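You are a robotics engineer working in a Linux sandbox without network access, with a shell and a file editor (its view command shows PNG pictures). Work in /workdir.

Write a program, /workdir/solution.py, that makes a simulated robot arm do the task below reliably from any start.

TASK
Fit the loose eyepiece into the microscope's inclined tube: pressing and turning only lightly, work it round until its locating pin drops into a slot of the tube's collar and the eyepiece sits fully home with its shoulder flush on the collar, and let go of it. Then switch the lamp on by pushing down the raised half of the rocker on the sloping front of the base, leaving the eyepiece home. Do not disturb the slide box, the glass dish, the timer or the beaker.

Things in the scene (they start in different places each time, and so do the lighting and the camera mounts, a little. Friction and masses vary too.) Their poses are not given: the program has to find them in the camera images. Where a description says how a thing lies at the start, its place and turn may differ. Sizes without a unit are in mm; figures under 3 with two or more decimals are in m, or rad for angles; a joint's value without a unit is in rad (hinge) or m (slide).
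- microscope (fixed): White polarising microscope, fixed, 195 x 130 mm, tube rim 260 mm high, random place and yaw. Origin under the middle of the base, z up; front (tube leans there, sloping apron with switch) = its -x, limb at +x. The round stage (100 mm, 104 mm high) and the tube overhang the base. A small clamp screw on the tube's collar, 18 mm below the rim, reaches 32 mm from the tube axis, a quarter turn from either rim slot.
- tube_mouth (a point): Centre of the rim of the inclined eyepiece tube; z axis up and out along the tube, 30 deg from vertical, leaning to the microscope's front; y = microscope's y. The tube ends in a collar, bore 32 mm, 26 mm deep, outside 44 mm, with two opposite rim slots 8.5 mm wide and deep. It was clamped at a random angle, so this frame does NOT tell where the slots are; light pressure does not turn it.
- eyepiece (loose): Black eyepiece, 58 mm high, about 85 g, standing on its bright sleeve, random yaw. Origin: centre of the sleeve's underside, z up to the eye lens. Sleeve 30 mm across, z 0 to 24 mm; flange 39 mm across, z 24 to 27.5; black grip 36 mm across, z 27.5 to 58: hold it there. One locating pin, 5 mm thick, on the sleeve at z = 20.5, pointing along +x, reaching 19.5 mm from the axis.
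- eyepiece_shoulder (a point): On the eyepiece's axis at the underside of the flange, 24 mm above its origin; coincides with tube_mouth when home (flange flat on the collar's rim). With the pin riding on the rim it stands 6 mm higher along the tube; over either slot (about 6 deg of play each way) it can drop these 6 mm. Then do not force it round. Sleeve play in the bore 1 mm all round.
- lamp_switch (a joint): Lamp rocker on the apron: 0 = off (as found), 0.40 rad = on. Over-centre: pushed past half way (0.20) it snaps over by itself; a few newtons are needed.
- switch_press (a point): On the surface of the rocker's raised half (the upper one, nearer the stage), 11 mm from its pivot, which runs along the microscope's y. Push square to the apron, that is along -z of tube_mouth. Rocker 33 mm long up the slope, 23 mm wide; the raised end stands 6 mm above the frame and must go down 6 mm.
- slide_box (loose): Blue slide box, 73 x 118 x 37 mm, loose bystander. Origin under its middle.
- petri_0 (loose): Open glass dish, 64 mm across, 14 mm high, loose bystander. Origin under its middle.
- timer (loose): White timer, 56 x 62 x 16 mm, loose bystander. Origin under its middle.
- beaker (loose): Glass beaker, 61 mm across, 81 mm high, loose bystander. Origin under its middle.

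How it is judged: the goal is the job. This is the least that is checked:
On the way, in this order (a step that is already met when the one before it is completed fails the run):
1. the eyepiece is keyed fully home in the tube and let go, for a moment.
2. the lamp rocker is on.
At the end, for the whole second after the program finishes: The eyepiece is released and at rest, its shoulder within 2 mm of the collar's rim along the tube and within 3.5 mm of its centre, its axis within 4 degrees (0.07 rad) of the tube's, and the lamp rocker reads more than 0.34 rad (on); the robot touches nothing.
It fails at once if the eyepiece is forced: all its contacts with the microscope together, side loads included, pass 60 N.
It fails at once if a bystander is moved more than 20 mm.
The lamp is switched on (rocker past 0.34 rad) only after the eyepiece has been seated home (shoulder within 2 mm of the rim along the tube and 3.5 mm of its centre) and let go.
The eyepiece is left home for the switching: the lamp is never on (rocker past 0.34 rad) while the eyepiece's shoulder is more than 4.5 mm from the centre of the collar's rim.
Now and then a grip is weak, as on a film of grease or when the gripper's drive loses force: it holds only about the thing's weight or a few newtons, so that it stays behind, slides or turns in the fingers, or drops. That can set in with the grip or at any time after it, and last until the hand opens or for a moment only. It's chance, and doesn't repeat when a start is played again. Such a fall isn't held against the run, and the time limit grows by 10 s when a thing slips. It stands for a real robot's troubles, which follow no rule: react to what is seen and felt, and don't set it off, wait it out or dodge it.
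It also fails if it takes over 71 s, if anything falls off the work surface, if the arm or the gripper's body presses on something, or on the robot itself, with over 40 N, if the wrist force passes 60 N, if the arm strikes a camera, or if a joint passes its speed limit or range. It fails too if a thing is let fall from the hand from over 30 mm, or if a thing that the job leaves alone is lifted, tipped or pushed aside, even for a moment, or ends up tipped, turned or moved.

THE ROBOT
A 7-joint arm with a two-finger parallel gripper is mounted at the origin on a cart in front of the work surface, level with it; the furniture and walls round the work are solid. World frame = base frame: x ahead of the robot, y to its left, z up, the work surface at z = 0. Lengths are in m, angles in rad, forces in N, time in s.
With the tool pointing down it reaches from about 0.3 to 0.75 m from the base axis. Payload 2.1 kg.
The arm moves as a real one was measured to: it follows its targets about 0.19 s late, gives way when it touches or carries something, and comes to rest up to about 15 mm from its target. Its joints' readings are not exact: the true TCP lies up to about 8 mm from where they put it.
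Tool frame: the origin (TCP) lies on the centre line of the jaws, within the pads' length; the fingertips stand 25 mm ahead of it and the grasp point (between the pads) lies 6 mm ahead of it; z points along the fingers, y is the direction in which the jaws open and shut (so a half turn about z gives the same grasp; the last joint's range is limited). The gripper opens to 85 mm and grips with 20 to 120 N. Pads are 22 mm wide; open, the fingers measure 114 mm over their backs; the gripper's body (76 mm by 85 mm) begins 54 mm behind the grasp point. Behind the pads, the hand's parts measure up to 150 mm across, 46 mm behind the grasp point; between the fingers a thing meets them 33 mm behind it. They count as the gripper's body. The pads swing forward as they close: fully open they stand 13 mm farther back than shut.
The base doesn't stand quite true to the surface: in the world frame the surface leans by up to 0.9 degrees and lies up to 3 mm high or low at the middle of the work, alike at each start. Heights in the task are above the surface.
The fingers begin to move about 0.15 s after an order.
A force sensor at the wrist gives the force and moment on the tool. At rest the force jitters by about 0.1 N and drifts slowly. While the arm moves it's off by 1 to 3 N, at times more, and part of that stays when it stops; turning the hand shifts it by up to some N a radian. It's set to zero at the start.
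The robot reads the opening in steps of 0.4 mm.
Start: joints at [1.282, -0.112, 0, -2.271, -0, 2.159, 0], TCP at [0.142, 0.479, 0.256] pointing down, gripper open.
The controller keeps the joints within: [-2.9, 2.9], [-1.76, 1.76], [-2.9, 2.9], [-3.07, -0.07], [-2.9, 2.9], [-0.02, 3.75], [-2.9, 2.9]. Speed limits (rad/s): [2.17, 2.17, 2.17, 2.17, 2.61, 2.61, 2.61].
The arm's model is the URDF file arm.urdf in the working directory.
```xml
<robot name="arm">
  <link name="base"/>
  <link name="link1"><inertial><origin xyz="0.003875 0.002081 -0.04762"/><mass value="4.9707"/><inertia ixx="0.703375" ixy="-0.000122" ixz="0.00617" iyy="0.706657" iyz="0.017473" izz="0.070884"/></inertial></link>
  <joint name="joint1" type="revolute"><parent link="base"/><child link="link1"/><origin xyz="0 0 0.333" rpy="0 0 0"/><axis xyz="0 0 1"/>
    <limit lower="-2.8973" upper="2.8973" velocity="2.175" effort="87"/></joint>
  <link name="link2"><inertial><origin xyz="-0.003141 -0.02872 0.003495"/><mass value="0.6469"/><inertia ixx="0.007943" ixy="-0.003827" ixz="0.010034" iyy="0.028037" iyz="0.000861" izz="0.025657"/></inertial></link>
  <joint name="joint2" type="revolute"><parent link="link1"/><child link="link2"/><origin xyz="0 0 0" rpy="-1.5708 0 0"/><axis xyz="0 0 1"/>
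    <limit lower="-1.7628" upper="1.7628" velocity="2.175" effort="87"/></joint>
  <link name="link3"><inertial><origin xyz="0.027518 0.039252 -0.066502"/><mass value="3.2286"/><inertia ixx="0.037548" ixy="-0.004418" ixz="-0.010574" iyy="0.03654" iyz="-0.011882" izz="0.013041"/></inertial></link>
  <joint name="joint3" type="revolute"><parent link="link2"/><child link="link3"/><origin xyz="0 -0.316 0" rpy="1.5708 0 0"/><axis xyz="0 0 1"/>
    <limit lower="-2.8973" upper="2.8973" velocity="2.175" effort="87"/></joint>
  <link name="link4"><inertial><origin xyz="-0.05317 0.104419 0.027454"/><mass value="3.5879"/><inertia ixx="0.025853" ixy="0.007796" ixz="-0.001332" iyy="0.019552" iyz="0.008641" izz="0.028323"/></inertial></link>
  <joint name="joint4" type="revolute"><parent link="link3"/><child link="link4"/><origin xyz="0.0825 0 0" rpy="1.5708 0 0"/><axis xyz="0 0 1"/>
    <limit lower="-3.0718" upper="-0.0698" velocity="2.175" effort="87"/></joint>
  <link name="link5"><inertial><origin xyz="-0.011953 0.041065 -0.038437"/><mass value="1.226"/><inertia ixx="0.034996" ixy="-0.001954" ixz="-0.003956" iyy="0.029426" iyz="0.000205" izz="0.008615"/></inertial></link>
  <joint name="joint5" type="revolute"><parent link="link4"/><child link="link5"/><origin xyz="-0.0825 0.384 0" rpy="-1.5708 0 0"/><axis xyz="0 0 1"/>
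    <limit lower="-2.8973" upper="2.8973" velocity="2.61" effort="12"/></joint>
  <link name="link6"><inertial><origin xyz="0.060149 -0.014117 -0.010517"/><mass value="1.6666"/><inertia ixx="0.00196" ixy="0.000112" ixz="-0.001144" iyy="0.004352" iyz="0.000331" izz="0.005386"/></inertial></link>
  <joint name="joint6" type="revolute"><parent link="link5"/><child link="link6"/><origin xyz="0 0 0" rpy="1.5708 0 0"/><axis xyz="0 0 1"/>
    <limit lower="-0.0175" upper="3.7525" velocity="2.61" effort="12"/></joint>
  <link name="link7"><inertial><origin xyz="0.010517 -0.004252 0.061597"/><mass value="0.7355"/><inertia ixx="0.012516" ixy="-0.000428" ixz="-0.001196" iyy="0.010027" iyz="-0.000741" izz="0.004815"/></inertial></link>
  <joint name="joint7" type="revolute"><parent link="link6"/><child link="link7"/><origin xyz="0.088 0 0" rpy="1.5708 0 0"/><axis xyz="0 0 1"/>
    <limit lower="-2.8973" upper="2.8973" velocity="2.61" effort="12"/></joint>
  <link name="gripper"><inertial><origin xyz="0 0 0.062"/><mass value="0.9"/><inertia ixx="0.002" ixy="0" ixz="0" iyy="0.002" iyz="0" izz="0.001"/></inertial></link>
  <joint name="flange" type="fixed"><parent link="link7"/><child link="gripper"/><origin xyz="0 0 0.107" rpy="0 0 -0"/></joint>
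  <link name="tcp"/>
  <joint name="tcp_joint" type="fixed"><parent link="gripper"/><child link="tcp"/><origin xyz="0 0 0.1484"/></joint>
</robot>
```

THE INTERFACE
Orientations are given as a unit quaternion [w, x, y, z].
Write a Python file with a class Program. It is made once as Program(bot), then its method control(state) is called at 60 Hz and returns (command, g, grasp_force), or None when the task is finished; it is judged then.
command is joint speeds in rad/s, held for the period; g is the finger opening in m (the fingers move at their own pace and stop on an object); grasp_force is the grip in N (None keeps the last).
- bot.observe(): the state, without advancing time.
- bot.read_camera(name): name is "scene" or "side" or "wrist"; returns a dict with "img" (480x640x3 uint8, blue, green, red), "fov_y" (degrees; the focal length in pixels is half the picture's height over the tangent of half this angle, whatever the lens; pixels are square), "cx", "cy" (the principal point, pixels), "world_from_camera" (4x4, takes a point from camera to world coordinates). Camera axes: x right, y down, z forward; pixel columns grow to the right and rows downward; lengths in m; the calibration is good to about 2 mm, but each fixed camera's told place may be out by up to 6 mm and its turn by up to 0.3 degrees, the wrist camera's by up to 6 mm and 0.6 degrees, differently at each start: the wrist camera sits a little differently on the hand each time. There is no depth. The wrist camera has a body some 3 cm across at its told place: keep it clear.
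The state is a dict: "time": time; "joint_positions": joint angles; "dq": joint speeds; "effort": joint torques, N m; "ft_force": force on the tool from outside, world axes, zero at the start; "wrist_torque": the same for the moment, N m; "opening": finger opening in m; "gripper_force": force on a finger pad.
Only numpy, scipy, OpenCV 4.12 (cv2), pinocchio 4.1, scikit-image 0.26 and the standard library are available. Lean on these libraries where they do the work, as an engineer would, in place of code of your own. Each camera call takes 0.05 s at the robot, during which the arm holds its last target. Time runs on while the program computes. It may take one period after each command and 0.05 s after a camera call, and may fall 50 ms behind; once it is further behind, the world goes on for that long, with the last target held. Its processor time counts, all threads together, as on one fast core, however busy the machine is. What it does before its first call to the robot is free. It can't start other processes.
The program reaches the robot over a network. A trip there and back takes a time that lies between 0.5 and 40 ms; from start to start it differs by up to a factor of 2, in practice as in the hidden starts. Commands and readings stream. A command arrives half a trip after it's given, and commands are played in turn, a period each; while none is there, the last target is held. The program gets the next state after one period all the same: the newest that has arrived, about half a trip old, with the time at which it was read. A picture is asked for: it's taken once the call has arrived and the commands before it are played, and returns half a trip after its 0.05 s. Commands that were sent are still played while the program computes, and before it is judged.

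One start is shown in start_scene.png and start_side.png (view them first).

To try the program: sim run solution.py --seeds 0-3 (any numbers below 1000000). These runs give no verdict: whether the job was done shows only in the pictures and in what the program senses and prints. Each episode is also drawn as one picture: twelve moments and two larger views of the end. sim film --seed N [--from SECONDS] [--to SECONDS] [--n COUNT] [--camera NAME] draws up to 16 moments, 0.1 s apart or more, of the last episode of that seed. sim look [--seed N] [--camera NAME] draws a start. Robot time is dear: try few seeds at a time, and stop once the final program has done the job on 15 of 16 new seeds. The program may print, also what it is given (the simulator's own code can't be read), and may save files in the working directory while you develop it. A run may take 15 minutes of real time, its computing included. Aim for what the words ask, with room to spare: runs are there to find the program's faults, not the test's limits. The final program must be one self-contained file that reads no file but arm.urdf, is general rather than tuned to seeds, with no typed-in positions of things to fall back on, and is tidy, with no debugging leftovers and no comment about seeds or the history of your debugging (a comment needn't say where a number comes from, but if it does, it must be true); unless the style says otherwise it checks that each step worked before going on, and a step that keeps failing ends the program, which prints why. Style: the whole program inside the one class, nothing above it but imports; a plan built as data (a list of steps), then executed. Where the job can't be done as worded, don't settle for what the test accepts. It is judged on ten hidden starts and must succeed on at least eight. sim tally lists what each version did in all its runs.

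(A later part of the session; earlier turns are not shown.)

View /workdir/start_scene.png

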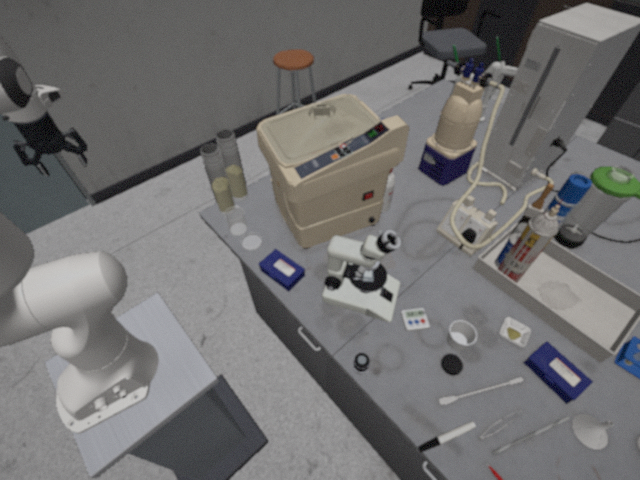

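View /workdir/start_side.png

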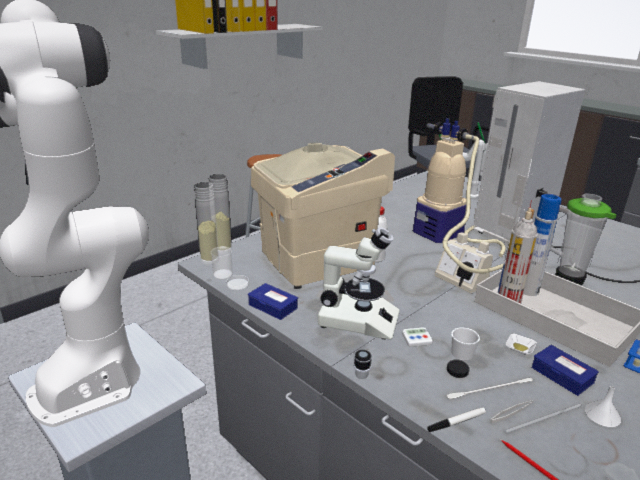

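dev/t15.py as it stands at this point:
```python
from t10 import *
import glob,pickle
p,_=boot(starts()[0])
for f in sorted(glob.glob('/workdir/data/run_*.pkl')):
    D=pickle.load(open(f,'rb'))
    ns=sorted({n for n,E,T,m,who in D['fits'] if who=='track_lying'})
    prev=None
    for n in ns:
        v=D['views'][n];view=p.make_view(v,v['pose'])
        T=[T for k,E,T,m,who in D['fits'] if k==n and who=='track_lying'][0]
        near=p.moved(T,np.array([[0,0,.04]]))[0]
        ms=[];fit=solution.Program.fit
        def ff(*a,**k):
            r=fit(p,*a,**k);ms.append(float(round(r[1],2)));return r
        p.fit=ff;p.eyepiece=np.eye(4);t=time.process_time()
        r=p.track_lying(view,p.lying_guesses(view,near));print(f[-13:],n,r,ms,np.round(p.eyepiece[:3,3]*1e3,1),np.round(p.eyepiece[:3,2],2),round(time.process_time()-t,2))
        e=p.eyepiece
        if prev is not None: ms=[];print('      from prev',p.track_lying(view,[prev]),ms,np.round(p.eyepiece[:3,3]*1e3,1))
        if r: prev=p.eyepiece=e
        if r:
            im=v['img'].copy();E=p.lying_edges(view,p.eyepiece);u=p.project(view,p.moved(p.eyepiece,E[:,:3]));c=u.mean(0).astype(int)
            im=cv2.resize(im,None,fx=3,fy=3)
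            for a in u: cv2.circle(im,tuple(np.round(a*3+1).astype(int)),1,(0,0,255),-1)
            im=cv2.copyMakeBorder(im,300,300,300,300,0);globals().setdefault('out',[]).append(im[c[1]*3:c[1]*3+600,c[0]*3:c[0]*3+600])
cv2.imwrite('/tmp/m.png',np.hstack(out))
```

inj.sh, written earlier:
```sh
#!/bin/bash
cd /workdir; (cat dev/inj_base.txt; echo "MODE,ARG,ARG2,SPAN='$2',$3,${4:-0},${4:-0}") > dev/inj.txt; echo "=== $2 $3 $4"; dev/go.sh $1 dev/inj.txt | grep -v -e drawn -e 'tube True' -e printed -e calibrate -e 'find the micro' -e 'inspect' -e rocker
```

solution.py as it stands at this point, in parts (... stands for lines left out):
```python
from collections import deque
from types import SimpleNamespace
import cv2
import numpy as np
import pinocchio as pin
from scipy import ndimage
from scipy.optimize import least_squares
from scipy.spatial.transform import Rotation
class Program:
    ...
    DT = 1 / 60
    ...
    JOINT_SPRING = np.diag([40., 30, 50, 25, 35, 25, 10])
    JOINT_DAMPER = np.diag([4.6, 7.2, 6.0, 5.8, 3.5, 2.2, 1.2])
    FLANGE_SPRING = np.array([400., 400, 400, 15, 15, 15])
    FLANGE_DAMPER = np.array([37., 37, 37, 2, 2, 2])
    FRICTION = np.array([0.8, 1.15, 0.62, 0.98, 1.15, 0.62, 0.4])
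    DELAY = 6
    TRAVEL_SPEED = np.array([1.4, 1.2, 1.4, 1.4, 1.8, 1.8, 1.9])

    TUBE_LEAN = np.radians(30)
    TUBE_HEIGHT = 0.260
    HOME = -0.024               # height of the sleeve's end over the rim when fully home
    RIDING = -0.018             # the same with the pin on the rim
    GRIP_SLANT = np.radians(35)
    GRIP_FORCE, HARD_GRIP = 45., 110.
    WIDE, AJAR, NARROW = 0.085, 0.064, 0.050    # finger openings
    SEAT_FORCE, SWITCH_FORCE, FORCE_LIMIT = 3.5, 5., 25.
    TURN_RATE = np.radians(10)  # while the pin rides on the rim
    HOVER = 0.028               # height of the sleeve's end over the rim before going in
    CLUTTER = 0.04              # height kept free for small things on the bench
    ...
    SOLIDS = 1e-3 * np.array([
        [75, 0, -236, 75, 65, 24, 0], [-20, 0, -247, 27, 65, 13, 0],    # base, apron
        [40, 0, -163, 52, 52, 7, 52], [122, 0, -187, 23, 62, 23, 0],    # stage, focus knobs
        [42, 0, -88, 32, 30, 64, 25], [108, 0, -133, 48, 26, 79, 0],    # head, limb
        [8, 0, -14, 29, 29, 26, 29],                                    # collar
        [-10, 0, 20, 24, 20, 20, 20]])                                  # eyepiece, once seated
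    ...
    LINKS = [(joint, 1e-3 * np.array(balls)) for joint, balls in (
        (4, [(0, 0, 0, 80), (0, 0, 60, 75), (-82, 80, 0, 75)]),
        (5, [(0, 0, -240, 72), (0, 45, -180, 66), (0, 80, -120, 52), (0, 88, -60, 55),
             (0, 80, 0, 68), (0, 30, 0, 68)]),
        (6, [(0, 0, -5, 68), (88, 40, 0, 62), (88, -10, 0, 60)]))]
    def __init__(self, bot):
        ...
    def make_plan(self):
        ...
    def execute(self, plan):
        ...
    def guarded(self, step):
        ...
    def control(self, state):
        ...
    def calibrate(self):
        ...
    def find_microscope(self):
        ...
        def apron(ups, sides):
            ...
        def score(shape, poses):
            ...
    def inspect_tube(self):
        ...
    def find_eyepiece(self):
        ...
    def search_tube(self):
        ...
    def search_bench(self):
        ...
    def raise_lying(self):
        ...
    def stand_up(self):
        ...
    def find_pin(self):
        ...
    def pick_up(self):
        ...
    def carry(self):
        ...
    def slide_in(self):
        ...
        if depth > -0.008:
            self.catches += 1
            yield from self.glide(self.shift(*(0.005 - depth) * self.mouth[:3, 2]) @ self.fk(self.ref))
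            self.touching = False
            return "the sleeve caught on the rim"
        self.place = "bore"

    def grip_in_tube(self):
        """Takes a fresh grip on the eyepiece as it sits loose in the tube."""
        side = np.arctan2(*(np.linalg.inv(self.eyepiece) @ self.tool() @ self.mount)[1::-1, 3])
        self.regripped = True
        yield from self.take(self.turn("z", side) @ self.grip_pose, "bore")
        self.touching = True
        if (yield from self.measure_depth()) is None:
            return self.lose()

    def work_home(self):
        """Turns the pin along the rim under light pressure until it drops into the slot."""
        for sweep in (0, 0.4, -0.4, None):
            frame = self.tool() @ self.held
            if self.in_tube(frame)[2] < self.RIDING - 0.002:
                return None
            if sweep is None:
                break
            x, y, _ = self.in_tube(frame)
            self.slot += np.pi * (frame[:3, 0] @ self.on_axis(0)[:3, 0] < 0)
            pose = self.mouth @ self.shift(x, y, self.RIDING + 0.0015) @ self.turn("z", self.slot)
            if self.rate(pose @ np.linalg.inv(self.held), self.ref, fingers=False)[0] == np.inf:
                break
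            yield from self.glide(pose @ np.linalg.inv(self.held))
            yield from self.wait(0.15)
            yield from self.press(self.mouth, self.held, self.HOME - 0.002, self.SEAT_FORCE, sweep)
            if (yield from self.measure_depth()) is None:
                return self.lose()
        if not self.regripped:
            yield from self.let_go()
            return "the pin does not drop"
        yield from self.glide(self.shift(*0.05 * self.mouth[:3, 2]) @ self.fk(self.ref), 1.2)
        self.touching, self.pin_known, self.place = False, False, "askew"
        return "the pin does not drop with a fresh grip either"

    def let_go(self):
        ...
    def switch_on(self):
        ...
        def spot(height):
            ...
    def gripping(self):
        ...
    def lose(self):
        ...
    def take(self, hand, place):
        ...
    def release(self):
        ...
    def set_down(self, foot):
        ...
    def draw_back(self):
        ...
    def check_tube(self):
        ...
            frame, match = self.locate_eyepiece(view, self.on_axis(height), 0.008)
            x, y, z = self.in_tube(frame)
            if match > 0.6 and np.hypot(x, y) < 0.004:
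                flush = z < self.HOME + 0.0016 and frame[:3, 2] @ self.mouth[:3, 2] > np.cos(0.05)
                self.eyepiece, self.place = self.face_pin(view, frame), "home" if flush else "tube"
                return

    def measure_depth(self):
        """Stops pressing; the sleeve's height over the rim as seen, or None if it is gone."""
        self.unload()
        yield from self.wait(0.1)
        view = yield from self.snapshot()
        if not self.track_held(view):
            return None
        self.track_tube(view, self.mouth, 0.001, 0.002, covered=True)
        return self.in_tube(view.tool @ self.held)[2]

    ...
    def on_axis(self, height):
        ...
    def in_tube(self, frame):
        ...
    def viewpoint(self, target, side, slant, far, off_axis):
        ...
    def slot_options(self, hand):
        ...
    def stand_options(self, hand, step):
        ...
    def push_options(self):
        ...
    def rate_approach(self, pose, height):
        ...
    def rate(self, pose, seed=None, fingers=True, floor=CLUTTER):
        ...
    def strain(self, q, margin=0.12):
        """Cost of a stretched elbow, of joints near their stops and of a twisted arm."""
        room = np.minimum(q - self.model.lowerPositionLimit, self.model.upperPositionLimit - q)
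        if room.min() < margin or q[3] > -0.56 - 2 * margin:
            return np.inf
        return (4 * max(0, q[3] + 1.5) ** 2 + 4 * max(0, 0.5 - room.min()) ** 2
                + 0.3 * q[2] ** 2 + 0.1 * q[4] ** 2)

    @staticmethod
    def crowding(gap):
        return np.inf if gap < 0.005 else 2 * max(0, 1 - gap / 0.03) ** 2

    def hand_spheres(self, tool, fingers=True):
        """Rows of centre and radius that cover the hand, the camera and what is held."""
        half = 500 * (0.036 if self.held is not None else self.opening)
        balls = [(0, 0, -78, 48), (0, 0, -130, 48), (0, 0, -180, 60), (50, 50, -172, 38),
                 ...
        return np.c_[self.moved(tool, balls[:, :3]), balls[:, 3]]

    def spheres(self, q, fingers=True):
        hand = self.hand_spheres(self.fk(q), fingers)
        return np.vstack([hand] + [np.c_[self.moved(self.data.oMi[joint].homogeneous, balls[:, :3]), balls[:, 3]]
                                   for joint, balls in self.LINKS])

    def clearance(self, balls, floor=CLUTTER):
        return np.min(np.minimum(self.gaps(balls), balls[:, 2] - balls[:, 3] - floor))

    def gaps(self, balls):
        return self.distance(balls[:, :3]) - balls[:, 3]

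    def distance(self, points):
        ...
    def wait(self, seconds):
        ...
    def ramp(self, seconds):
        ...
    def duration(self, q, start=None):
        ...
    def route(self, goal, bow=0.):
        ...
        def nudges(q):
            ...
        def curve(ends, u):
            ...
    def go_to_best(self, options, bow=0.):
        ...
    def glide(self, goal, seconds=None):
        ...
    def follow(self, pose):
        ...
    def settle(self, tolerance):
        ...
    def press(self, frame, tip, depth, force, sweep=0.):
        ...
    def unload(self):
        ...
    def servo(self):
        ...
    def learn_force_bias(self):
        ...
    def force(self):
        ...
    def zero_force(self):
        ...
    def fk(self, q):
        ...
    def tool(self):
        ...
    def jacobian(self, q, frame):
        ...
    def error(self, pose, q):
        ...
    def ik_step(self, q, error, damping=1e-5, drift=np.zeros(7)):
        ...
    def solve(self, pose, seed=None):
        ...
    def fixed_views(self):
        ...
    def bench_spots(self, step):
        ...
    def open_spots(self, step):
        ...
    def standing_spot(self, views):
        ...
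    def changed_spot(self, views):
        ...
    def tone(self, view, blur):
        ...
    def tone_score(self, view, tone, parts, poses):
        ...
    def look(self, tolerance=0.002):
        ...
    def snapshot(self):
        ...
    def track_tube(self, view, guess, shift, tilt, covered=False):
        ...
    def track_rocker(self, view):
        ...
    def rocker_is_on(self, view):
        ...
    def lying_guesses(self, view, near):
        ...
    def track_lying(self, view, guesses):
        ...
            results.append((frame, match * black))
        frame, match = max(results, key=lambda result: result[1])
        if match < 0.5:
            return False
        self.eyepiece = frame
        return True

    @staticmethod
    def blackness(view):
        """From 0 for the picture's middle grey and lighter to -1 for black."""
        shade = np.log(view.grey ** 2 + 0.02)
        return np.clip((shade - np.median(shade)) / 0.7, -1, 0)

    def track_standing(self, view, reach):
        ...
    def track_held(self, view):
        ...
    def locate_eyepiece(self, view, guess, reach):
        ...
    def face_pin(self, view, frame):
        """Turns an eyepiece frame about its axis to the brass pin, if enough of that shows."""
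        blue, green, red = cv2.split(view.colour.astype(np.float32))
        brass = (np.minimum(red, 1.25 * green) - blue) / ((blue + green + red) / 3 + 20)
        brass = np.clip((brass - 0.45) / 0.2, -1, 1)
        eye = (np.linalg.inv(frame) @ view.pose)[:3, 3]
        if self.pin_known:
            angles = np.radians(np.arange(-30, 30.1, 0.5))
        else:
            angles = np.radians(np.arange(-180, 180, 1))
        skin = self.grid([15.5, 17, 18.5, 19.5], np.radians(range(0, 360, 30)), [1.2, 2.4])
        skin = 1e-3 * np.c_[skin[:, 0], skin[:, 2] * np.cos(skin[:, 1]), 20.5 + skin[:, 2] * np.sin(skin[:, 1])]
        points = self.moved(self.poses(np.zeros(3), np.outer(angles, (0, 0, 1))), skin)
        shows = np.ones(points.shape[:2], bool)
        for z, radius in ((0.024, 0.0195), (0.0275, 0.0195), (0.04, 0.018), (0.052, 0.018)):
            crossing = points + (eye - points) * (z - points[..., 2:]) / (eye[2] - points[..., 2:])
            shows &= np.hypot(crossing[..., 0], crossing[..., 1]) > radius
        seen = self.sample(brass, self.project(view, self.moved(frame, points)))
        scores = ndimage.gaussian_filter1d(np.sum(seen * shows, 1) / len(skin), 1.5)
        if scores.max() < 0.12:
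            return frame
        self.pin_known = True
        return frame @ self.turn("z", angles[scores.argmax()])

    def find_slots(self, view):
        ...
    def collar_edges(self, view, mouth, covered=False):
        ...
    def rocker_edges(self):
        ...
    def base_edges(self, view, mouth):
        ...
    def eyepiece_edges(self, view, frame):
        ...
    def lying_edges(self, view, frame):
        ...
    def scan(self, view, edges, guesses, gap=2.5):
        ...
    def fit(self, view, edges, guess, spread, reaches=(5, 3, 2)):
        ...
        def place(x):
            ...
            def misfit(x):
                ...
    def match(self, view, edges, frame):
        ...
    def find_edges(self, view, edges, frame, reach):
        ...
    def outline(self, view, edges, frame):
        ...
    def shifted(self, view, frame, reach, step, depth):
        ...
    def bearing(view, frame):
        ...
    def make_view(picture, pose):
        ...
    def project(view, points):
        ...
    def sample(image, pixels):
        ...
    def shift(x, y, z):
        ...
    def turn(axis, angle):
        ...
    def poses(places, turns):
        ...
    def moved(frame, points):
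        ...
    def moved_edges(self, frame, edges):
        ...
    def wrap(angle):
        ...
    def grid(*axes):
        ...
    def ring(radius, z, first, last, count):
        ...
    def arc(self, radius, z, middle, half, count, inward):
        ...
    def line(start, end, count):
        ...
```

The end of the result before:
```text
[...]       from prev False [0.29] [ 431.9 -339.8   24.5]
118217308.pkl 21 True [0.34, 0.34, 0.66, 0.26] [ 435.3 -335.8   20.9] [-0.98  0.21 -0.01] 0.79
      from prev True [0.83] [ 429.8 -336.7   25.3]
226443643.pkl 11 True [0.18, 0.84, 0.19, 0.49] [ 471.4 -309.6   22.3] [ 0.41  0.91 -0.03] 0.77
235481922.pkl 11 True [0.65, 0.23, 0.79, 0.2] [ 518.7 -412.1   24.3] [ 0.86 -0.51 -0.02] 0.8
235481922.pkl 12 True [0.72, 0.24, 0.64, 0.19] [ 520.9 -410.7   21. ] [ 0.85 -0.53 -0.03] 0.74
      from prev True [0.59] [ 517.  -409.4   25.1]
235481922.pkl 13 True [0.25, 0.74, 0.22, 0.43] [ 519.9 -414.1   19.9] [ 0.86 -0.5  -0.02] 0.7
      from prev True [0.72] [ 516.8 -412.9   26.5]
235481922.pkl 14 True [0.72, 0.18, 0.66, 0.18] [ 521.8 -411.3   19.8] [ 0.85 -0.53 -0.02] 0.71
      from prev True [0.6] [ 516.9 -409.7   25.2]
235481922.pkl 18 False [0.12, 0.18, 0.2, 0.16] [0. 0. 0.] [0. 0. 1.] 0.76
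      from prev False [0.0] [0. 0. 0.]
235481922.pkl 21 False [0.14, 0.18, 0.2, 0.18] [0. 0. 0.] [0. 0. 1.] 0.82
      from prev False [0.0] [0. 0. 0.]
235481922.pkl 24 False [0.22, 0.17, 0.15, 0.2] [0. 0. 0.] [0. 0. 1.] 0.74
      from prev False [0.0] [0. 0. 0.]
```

```bash
cd /workdir; cat >> dev/inj_base.txt <<'E'
_R=Program
class Program(_R):
    def track_held(s,view):
        if MODE=='rim' and s.catches: return _Q.track_held(s,view)
        return super().track_held(view)
E
dev/inj.sh 18 rim 0.005; dev/inj.sh 19 pin 0.6 1
```

```text
=== rim 0.005 
seed 18: ran (34.38 s, 0.66 s of it while the program computed)
  peaks (forces smoothed over 0.04 s; joint_speed as a share of its limit): {'wrist_N': 7.47, 'joint_speed': 0.72}
          2.8 slots 80.0 peak 0.65 second 0.08 -> 80.0
      2.9 s  find the eyepiece: done
     11.3 s  find the pin: done
          15.3 held [-0.58  0.6   1.07] pitch 0.2 pinbear 5.2 m 0.98
     15.3 s  pick it up: done
          17.0 held [-0.51  0.64  1.12] pitch 0.3 pinbear 5.2 m 0.99
          17.0 slots 80.5 peak 0.38 second 0.10 -> 80.0
     17.0 s  carry it to the tube: done
          17.9 held [-0.51  0.63  1.13] pitch 0.3 pinbear 5.2 m 0.99
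          18.6 held [-0.52  0.63  1.11] pitch 0.3 pinbear 5.2 m 0.99
          19.3 press end [-0.53 -0.53  2.66] Fmax [0.79 0.47 4.  ] F [ 0.44 -0.2   4.  ] None
          19.5 held [-0.44  0.62  1.17] pitch 0.2 pinbear 5.2 m 0.98
     19.9 s  slide it in: the sleeve caught on the rim
          20.9 held [-0.51  0.63  1.12] pitch 0.3 pinbear 5.2 m 0.99
          22.1 held [-0.51  0.63  1.13] pitch 0.3 pinbear 5.2 m 0.99
          24.5 press end [ -0.08   0.04 -24.01] Fmax [0.8  1.2  4.06] F [ 0.51 -0.1   4.04] None
          24.7 held [-0.57  0.62  1.03] pitch 0.5 pinbear 5.2 m 0.99
     24.7 s  slide it in: done
     24.7 s  work it home: done
          26.2 in tube [ -1.06  -0.5  -23.72] tilt 0.6 m 0.99
     26.2 s  let go: done
          31.5 press end [0.78 0.38 6.39] Fmax [ 2.74  3.35 10.54] F [0.89 1.27 7.58] None
     33.0 s  switch the lamp on: done
    gripF [47, 47, 47, 47, 47, 47, 47, 47, 47, 47, 47, 47, 47, 47, 47, 47, 47, 47, 47, 47, 48] Fmax 11.0
    log 122401962
1 run
=== pin 0.6 1
seed 19: ran (34.73 s, 0.71 s of it while the program computed)
  peaks (forces smoothed over 0.04 s; joint_speed as a share of its limit): {'wrist_N': 8.38, 'joint_speed': 0.72}
          2.8 slots 147.5 peak 0.80 second 0.13 -> -32.5
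      2.9 s  find the eyepiece: done
      8.8 s  find the pin: done
          14.4 held [-0.49  0.4   0.97] pitch 0.2 pinbear 73.4 m 0.99
     14.4 s  pick it up: done
          16.1 held [-0.37  0.44  1.09] pitch 0.2 pinbear 73.4 m 0.99
          16.1 slots 148.0 peak 0.46 second 0.00 -> -32.5
     16.1 s  carry it to the tube: done
          17.0 held [-0.38  0.44  1.08] pitch 0.2 pinbear 73.4 m 0.99
          19.1 press end [ -0.74  -0.63 -18.43] Fmax [0.6  0.67 3.87] F [ 0.05 -0.28  3.84] None
          19.3 held [-0.4   0.46  1.02] pitch 0.3 pinbear 73.4 m 0.99
     19.3 s  slide it in: done
          20.6 press end [ -1.16  -0.78 -18.12] Fmax [0.87 0.69 3.97] F [0.51 0.66 3.97] None
          20.8 held [-0.38  0.46  1.02] pitch 0.2 pinbear 73.4 m 0.99
          24.7 press end [  0.52   0.77 -24.59] Fmax [ 4.94  5.16 11.32] F [2.99 4.41 7.55] None
          24.9 held [-0.4   0.42  0.94] pitch 0.3 pinbear 73.5 m 0.99
     24.9 s  work it home: done
          26.4 in tube [ -1.45  -0.1  -24.06] tilt 0.6 m 1.00
     26.4 s  let go: done
          31.7 press end [0.73 0.28 6.55] Fmax [2.17 3.48 8.81] F [1.11 1.19 6.78] None
     33.3 s  switch the lamp on: done
    gripF [48, 47, 47, 47, 47, 47, 47, 47, 47, 47, 47, 48, 47, 47, 48, 47, 48, 48, 48, 48, 48, 48, 48] Fmax 13.3
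    log 540937746
1 run
```

```bash
cd /workdir; dev/inj.sh 18 pin 1.1 1
```

```text
=== pin 1.1 1
seed 18: ran (43.02 s, 0.92 s of it while the program computed)
  peaks (forces smoothed over 0.04 s; joint_speed as a share of its limit): {'wrist_N': 5.35, 'joint_speed': 0.72}
          2.8 slots 80.0 peak 0.65 second 0.08 -> 80.0
      2.9 s  find the eyepiece: done
     11.4 s  find the pin: done
          15.6 held [-0.48  0.58  0.95] pitch 0.2 pinbear -45.4 m 0.99
     15.6 s  pick it up: done
          17.1 held [-0.32  0.62  1.11] pitch 0.3 pinbear -44.9 m 0.99
          17.1 slots 82.0 peak 0.48 second 0.17 -> 81.0
     17.1 s  carry it to the tube: done
          18.1 held [-0.32  0.63  1.12] pitch 0.3 pinbear -44.9 m 0.99
          20.2 press end [ -1.07  -0.59 -18.75] Fmax [0.74 0.88 4.07] F [-0.46 -0.27  4.07] None
          20.4 held [-0.24  0.64  1.13] pitch 0.1 pinbear -44.8 m 0.98
     20.4 s  slide it in: done
          21.7 press end [ -1.76  -0.76 -18.71] Fmax [1.16 1.64 5.1 ] F [0.75 0.97 5.1 ] None
          21.9 held [-0.21  0.63  1.12] pitch -0.1 pinbear -44.9 m 0.99
          25.6 press end [ -0.61  -1.47 -19.35] Fmax [1.83 1.62 6.1 ] F [0.92 0.94 5.18] None
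          25.7 held [-0.25  0.63  1.08] pitch -0.2 pinbear -44.8 m 0.98
          30.0 press end [ -1.92   0.5  -17.84] Fmax [1.13 1.78 5.97] F [-0.65  0.71  5.69] None
          30.2 held [-0.2   0.62  1.18] pitch 0.1 pinbear -44.8 m 0.98
          31.6 in tube [ -0.42  -0.45 -20.82] tilt 6.2 m 1.00
     31.6 s  work it home: the pin does not drop
          33.5 held [-0.74  0.62  1.23] pitch -0.6 pinbear -41.5 m 0.98
     33.5 s  grip it in the tube: done
     33.5 s  work it home: done
          35.0 in tube [ -0.08  -0.4  -20.84] tilt 6.3 m 0.99
     35.0 s  let go: the eyepiece is not home
          36.8 held [-0.99  0.69  0.69] pitch -0.3 pinbear -60.6 m 0.98
     36.8 s  grip it in the tube: done
     36.8 s  work it home: done
          38.3 in tube [ -0.06  -0.35 -20.81] tilt 6.4 m 0.99
     38.3 s  let go: the eyepiece is not home
          40.2 held [-0.87  0.72  0.99] pitch -0.5 pinbear -56.2 m 0.99
     40.2 s  grip it in the tube: done
     40.2 s  work it home: done
          41.6 in tube [ -0.2   -0.38 -20.83] tilt 6.4 m 0.99
     41.6 s  let go: the eyepiece is not home
    Giving up, cannot let go: the eyepiece is not home
    gripF [47, 47, 47, 47, 47, 47, 47, 47, 47, 47, 47, 47, 47, 47, 47, 47, 47, 48, 48, 48, 48, 48, 47, 47, 47, 47, 48, 48, 48, 48, 48, 47] Fmax 6.4
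    log 162269414
1 run
```

```bash
cd /workdir; python3 - <<'E'
exec(open('/workdir/dev/ed.py').read())
sect('    def grip_in_tube','        if not self.regripped:','''    def grip_in_tube(self):
        """Takes a fresh grip on the eyepiece as it sits loose in the tube, and straightens it."""
        side = np.radians(self.bearing(SimpleNamespace(pose=self.tool() @ self.mount), self.eyepiece))
        self.regripped = True
        yield from self.take(self.turn("z", side) @ self.grip_pose, "bore")
        self.touching = True
        if (yield from self.measure_depth()) is None or (yield from self.seat(0)) is None:
            return self.lose()

    def work_home(self):
        """Turns the pin along the rim under light pressure until it drops into the slot."""
        depth = self.in_tube(self.tool() @ self.held)[2]
        for sweep in (0, 0.4, -0.4):
            if depth > self.KEYED:
                depth = yield from self.seat(sweep)
            if depth is None:
                return self.lose()
        if depth <= self.KEYED:
            return None
''')
rep("side = np.radians(self.bearing(SimpleNamespace(pose=self.tool() @ self.mount), self.eyepiece))","side = np.arctan2(*(np.linalg.inv(self.eyepiece) @ self.tool() @ self.mount)[1::-1, 3])")
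rep('''    def measure_depth(self):''','''    def seat(self, sweep):
        """Eases the pin off the rim, turns it to the nearer slot if the arm can, and presses,
        turning on by up to `sweep` if it stalls. Returns as `measure_depth` does."""
        frame = self.tool() @ self.held
        x, y, _ = self.in_tube(frame)
        self.slot += np.pi * (frame[:3, 0] @ self.on_axis(0)[:3, 0] < 0)
        pose = (self.mouth @ self.shift(x, y, self.RIDING + 0.0015) @ self.turn("z", self.slot)
                @ np.linalg.inv(self.held))
        if self.rate(pose, self.ref, fingers=False)[0] < np.inf:
            yield from self.glide(pose)
            yield from self.wait(0.15)
            yield from self.press(self.mouth, self.held, self.HOME - 0.002, self.SEAT_FORCE, sweep)
        return (yield from self.measure_depth())

    def measure_depth(self):''')
rep('''    GRIP_SLANT =''','''    KEYED = -0.021              # below this the pin must be in a slot
    GRIP_SLANT =''')
save()
E
sed -n '/def grip_in_tube/,/def let_go/p' solution.py; dev/inj.sh 18 pin 1.1 1
```

```text
    def grip_in_tube(self):
        """Takes a fresh grip on the eyepiece as it sits loose in the tube, and straightens it."""
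        side = np.arctan2(*(np.linalg.inv(self.eyepiece) @ self.tool() @ self.mount)[1::-1, 3])
        self.regripped = True
        yield from self.take(self.turn("z", side) @ self.grip_pose, "bore")
        self.touching = True
        if (yield from self.measure_depth()) is None or (yield from self.seat(0)) is None:
            return self.lose()

    def work_home(self):
        """Turns the pin along the rim under light pressure until it drops into the slot."""
        depth = self.in_tube(self.tool() @ self.held)[2]
        for sweep in (0, 0.4, -0.4):
            if depth > self.KEYED:
                depth = yield from self.seat(sweep)
            if depth is None:
                return self.lose()
        if depth <= self.KEYED:
            return None
        if not self.regripped:
            yield from self.let_go()
            return "the pin does not drop"
        yield from self.glide(self.shift(*0.05 * self.mouth[:3, 2]) @ self.fk(self.ref), 1.2)
        self.touching, self.pin_known, self.place = False, False, "askew"
        return "the pin does not drop with a fresh grip either"

    def let_go(self):
=== pin 1.1 1
seed 18: ran (70.58 s, 0.81 s of it while the program computed)
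  peaks (forces smoothed over 0.04 s; joint_speed as a share of its limit): {'wrist_N': 7.24, 'joint_speed': 0.72}
          2.8 slots 80.0 peak 0.65 second 0.08 -> 80.0
      2.9 s  find the eyepiece: done
     11.2 s  find the pin: done
          15.3 held [-0.47  0.58  0.86] pitch 0.2 pinbear -44.8 m 0.99
     15.3 s  pick it up: done
          16.8 held [-0.27  0.62  1.1 ] pitch 0.4 pinbear -44.8 m 0.98
          16.8 slots 81.5 peak 0.50 second 0.17 -> 80.5
     16.8 s  carry it to the tube: done
          17.8 held [-0.27  0.63  1.1 ] pitch 0.4 pinbear -44.8 m 0.98
          19.0 held [-0.27  0.63  1.1 ] pitch 0.4 pinbear -44.8 m 0.98
          21.1 press end [ -0.68  -1.06 -18.71] Fmax [0.69 0.78 3.6 ] F [-0.44 -0.58  3.6 ] None
          21.3 held [-0.25  0.64  1.06] pitch 0.2 pinbear -44.8 m 0.99
     21.3 s  slide it in: done
          22.6 press end [ -0.99  -1.44 -18.64] Fmax [0.73 0.85 4.58] F [0.42 0.33 4.58] None
          22.8 held [-0.18  0.63  1.09] pitch -0.0 pinbear -44.9 m 0.98
          26.4 press end [ -0.53  -1.66 -19.41] Fmax [1.73 2.34 6.01] F [0.88 1.02 5.84] None
          26.6 held [-0.18  0.63  1.06] pitch -0.2 pinbear -44.9 m 0.98
          30.8 press end [ -1.46  -0.2  -17.8 ] Fmax [1.21 1.57 5.86] F [-0.03  1.44  5.82] None
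          31.0 held [-0.21  0.63  1.06] pitch 0.1 pinbear -44.9 m 0.99
          32.5 in tube [ -0.37  -0.38 -20.77] tilt 6.3 m 1.00
     32.5 s  work it home: the pin does not drop
          34.3 held [-0.88  0.64  1.13] pitch -0.6 pinbear -41.6 m 0.98
          36.3 press end [ -1.17  -0.91 -19.57] Fmax [0.78 0.34 5.36] F [0.23 0.08 5.3 ] None
          36.5 held [-0.92  0.64  1.03] pitch -0.7 pinbear -41.6 m 0.99
     36.5 s  grip it in the tube: done
          37.7 press end [ -1.74  -0.66 -18.76] Fmax [1.9  1.16 5.33] F [1.07 0.9  5.33] None
          37.9 held [-0.9   0.65  1.  ] pitch -0.9 pinbear -41.6 m 0.98
          41.4 press end [ -0.41  -1.35 -19.21] Fmax [2.4  1.99 6.5 ] F [0.79 0.29 5.35] None
          41.6 held [-0.95  0.66  0.95] pitch -0.9 pinbear -41.6 m 0.99
          45.7 press end [ -2.58   0.19 -17.89] Fmax [1.56 1.49 6.68] F [-0.09  1.02  5.94] None
          45.9 held [-0.86  0.63  1.12] pitch -0.7 pinbear -41.6 m 0.98
     47.1 s  work it home: the pin does not drop with a fresh grip either
          50.6 press end [ 1.28 -0.87  0.46] Fmax [0.64 0.79 4.22] F [-0.23  0.18  3.96] None
     51.8 s  stand it on the bench: done
     52.6 s  find the pin: done
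          56.2 held [-0.57  0.57  0.79] pitch 0.2 pinbear 14.7 m 0.99
     56.2 s  pick it up: done
          57.9 held [-0.51  0.61  0.84] pitch 0.2 pinbear 14.6 m 0.99
          57.9 slots 81.0 peak 0.50 second 0.18 -> 80.5
     57.9 s  carry it to the tube: done
          58.9 held [-0.51  0.61  0.84] pitch 0.2 pinbear 14.6 m 0.99
          61.3 press end [ -0.58  -0.57 -23.85] Fmax [0.76 0.55 4.48] F [0.61 0.26 4.48] None
          61.4 held [-0.54  0.61  0.81] pitch 0.4 pinbear 14.7 m 0.99
     61.4 s  slide it in: done
     61.4 s  work it home: done
          62.9 in tube [ -1.24  -0.07 -23.3 ] tilt 0.5 m 1.00
     62.9 s  let go: done
          67.6 press end [0.78 0.32 6.36] Fmax [ 2.88  4.28 10.22] F [1.26 1.46 6.65] None
     69.1 s  switch the lamp on: done
    gripF [47, 47, 47, 47, 47, 47, 47, 47, 47, 47, 47, 47, 47, 47, 47, 47, 47, 47, 47, 47, 47, 48, 48, 48, 47, 47, 47, 47, 47, 47, 47, 47, 47, 47, 46, 46, 47, 47, 47, 47, 47, 47, 47, 47, 47, 47, 47, 47, 47, 47, 47, 47, 47, 47, 47, 47, 47, 47, 47, 46, 46, 46, 46, 46, 46, 48, 48, 48, 47, 47, 47, 47, 47, 47, 47, 47, 48, 48] Fmax 10.7
    log 221416506
1 run
```

```bash
cd /workdir; python3 - <<'E'
exec(open('/workdir/dev/ed.py').read())
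rep('''            return None
        if not self.regripped:
            yield from self.let_go()''','''            return None
        self.pin_known = False
        if not self.regripped:
            yield from self.let_go()''')
rep('self.touching, self.pin_known, self.place = False, False, "askew"','self.touching, self.place = False, "askew"')
save()
import re,ast
print([ (i+1,len(l)) for i,l in enumerate(s.split('\n')) if len(l)>110])
names=set(re.findall(r'def (\w+)',s))|set(re.findall(r'self\.(\w+)',s))|set(re.findall(r'\b([A-Z_]{4,})\b',s))
print([n for n in names if len(re.findall(r'\b'+n+r'\b',s))<2])
for f in ast.walk(ast.parse(s)):
    if isinstance(f,ast.FunctionDef):
        st={n.id for n in ast.walk(f) if isinstance(n,ast.Name) and isinstance(n.ctx,ast.Store)}|{a.arg for a in f.args.args}
        ld={n.id for n in ast.walk(f) if isinstance(n,ast.Name) and isinstance(n.ctx,ast.Load)}
        if st-ld-{'_'}: print(f.name,st-ld)
E
awk 'length>110{print FILENAME":"NR": "$0}' solution.py; grep -n -i -E 'seed|debug|todo' solution.py
```

```text
[(697, 113), (756, 114), (794, 114), (822, 111), (1037, 117), (1048, 113), (1049, 118), (1106, 112), (1176, 114), (1210, 111)]
['INTER_LINEAR', 'LOCAL_WORLD_ALIGNED', '__init__', 'control', 'BORDER_REPLICATE']
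solution.py:697:         return np.vstack([hand] + [np.c_[self.moved(self.data.oMi[joint].homogeneous, balls[:, :3]), balls[:, 3]]
solution.py:756:             inside = (path > self.model.lowerPositionLimit + 0.05) & (path < self.model.upperPositionLimit - 0.05)
solution.py:794:             if tick >= self.DELAY and miss < tolerance and np.abs(self.state["dq"]).max() < 15 * tolerance + 0.01:
solution.py:822:                 pose[:3, :3] = self.turn("z", np.sign(sweep) * self.TURN_RATE * self.DT)[:3, :3] @ pose[:3, :3]
solution.py:1037:         return [self.shift(x, y, 0.019) @ self.turn("z", way) @ self.turn("y", -np.pi / 2) @ self.shift(0, 0, -0.042)
solution.py:1048:             frame, match = self.fit(view, self.lying_edges(view, frame), frame, [0.003] * 3 + [0.08, 0.08, 1e-6])
solution.py:1049:             cap = self.moved(frame, 1e-3 * self.ring(17.5, 55.5, *self.bearing(view, frame) + np.array([-40, 40]), 9))
solution.py:1106:         skin = 1e-3 * np.c_[skin[:, 0], skin[:, 2] * np.cos(skin[:, 1]), 20.5 + skin[:, 2] * np.sin(skin[:, 1])]
solution.py:1176:         contrast = self.sample(view.grey, pixels + gap * normals) - self.sample(view.grey, pixels - gap * normals)
solution.py:1210:         offsets = steps[peak + 1] + 0.25 * np.clip((before - after) / (before - 2 * top + after - 1e-9), -1, 1)
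661:    def rate(self, pose, seed=None, fingers=True, floor=CLUTTER):
664:            q = self.solve(pose, seed)
906:    def solve(self, pose, seed=None):
908:        if seed is None:
909:            seed = np.array([np.arctan2(pose[1, 3], pose[0, 3]), 0.3, 0, -1.7, 0, 2.2, 0])
910:            offset = self.fk(seed)[:3, :3].T @ pose[:3, :3]
911:            seed[6] = np.arctan2(offset[1, 0] - offset[0, 1], offset[0, 0] + offset[1, 1])
912:        q = seed.copy()
```

```bash
cd /workdir; python3 - <<'E'
exec(open('/workdir/dev/ed.py').read())
import re
s=re.sub(r'\bseed\b','guess',s)
sect('        hand = self.hand_spheres(self.fk(q), fingers)','    def clearance','''        rows = [self.hand_spheres(self.fk(q), fingers)]
        for joint, balls in self.LINKS:
            rows.append(np.c_[self.moved(self.data.oMi[joint].homogeneous, balls[:, :3]), balls[:, 3]])
        return np.vstack(rows)

''')
rep('''            inside = (path > self.model.lowerPositionLimit + 0.05) & (path < self.model.upperPositionLimit - 0.05)
            if inside.all() and all(self.clearance(self.spheres(q)) > need for q, need in zip(path, needs)):''','''            clear = (self.clearance(self.spheres(q)) > need for q, need in zip(path, needs))
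            if self.room(path) > 0.05 and all(clear):''')
rep('''        room = np.minimum(q - self.model.lowerPositionLimit, self.model.upperPositionLimit - q)
        if room.min() < margin or''','''        room = self.room(q)
        if room < margin or''')
rep('0.5 - room.min())','0.5 - room)')
rep('''    @staticmethod
    def crowding''','''    def room(self, q):
        """The least distance of a joint from its stop."""
        return np.min(np.minimum(q - self.model.lowerPositionLimit, self.model.upperPositionLimit - q))

    @staticmethod
    def crowding''')
rep('''            if tick >= self.DELAY and miss < tolerance and np.abs(self.state["dq"]).max() < 15 * tolerance + 0.01:''','''            still = np.abs(self.state["dq"]).max() < 15 * tolerance + 0.01
            if tick >= self.DELAY and miss < tolerance and still:''')
rep('''                pose[:3, :3] = self.turn("z", np.sign(sweep) * self.TURN_RATE * self.DT)[:3, :3] @ pose[:3, :3]''','''                pose[:3, :3] = (self.turn("z", np.sign(sweep) * self.TURN_RATE * self.DT) @ pose)[:3, :3]''')
rep('''        return [self.shift(x, y, 0.019) @ self.turn("z", way) @ self.turn("y", -np.pi / 2) @ self.shift(0, 0, -0.042)
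                for way in heading + np.radians([0, 90, 180, 270])]''','''        flat = self.turn("y", -np.pi / 2) @ self.shift(0, 0, -0.042)
        return [self.shift(x, y, 0.019) @ self.turn("z", way) @ flat
                for way in heading + np.radians([0, 90, 180, 270])]''')
rep('''            frame, match = self.fit(view, self.lying_edges(view, frame), frame, [0.003] * 3 + [0.08, 0.08, 1e-6])
            cap = self.moved(frame, 1e-3 * self.ring(17.5, 55.5, *self.bearing(view, frame) + np.array([-40, 40]), 9))
''','''            frame, match = self.fit(view, self.lying_edges(view, frame), frame,
                                    [0.003] * 3 + [0.08, 0.08, 1e-6])
            cap = self.moved(frame, self.arc(17.5, 55.5, self.bearing(view, frame), 40, 9, 0)[:, :3])
''')
rep('''        skin = self.grid([15.5, 17, 18.5, 19.5], np.radians(range(0, 360, 30)), [1.2, 2.4])
        skin = 1e-3 * np.c_[skin[:, 0], skin[:, 2] * np.cos(skin[:, 1]), 20.5 + skin[:, 2] * np.sin(skin[:, 1])]''','''        out, around, deep = self.grid([15.5, 17, 18.5, 19.5], np.radians(range(0, 360, 30)), [1.2, 2.4]).T
        skin = 1e-3 * np.c_[out, deep * np.cos(around), 20.5 + deep * np.sin(around)]''')
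rep('''        contrast = self.sample(view.grey, pixels + gap * normals) - self.sample(view.grey, pixels - gap * normals)''','''        contrast = (self.sample(view.grey, pixels + gap * normals)
                    - self.sample(view.grey, pixels - gap * normals))''')
rep('''        offsets = steps[peak + 1] + 0.25 * np.clip((before - after) / (before - 2 * top + after - 1e-9), -1, 1)''','''        vertex = (before - after) / (before - 2 * top + after - 1e-9)
        offsets = steps[peak + 1] + 0.25 * np.clip(vertex, -1, 1)''')
save()
E
awk 'length>110' solution.py; cd dev; OPENBLAS_NUM_THREADS=1 python3 t11.py 48 | tail -3; python3 t15.py | head -3; cd ..; sim run solution.py --seeds 100-103
```

```text
48 48 27.179166666666664 34.0 [ 0  0 22 22  4]
118217308.pkl 12 True [0.82, 0.35, 0.31, 0.35] [ 449.4 -340.4   23.5] [-0.97  0.23 -0.02] 0.68
118217308.pkl 13 False [0.33, 0.18, 0.25, 0.18] [0. 0. 0.] [0. 0. 1.] 0.71
      from prev True [0.88] [ 445.1 -337.5   24.4]
seed 100: ran (27.11 s, 0.42 s of it while the program computed)
  peaks (forces smoothed over 0.04 s; joint_speed as a share of its limit): {'wrist_N': 7.22, 'joint_speed': 0.72}
  printed:
      0.0 s  calibrate the wrist camera: done
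      0.1 s  find the microscope: done
      2.8 s  inspect the tube: done
      2.9 s  find the eyepiece: done
      9.1 s  find the pin: done
     12.9 s  pick it up: done
     14.8 s  carry it to the tube: done
     18.6 s  slide it in: done
     18.6 s  work it home: done
     20.0 s  let go: done
     25.8 s  switch the lamp on: done
seed 101: ran (30.01 s, 0.63 s of it while the program computed)
  peaks (forces smoothed over 0.04 s; joint_speed as a share of its limit): {'wrist_N': 7.25, 'joint_speed': 0.72}
  printed:
      0.0 s  calibrate the wrist camera: done
      0.1 s  find the microscope: done
      2.7 s  inspect the tube: done
      2.8 s  find the eyepiece: done
      8.2 s  find the pin: done
     12.9 s  pick it up: it slipped out of the fingers
     16.4 s  pick it up: done
     17.7 s  carry it to the tube: done
     21.4 s  slide it in: done
     21.4 s  work it home: done
     22.9 s  let go: done
     28.7 s  switch the lamp on: done
seed 102: ran (24.27 s, 0.39 s of it while the program computed)
  peaks (forces smoothed over 0.04 s; joint_speed as a share of its limit): {'wrist_N': 7.56, 'joint_speed': 0.71}
  printed:
      0.0 s  calibrate the wrist camera: done
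      0.1 s  find the microscope: done
      2.9 s  inspect the tube: done
      3.0 s  find the eyepiece: done
      4.6 s  find the pin: done
      8.0 s  pick it up: done
     10.8 s  carry it to the tube: done
     15.1 s  slide it in: done
     15.1 s  work it home: done
     16.5 s  let go: done
     23.0 s  switch the lamp on: done
seed 103: ran (27.9 s, 0.47 s of it while the program computed)
  peaks (forces smoothed over 0.04 s; joint_speed as a share of its limit): {'wrist_N': 7.76, 'joint_speed': 0.72}
  printed:
      0.0 s  calibrate the wrist camera: done
      0.1 s  find the microscope: done
      2.8 s  inspect the tube: done
      2.9 s  find the eyepiece: done
      8.1 s  find the pin: done
     12.7 s  pick it up: done
     15.5 s  carry it to the tube: done
     19.2 s  slide it in: done
     19.2 s  work it home: done
     20.7 s  let go: done
     26.6 s  switch the lamp on: done
seed 100 drawn, picture: /workdir/pics/film_51_100.png
seed 101 drawn, picture: /workdir/pics/film_51_101.png
seed 102 drawn, picture: /workdir/pics/film_51_102.png
seed 103 drawn, picture: /workdir/pics/film_51_103.png
4 run
```

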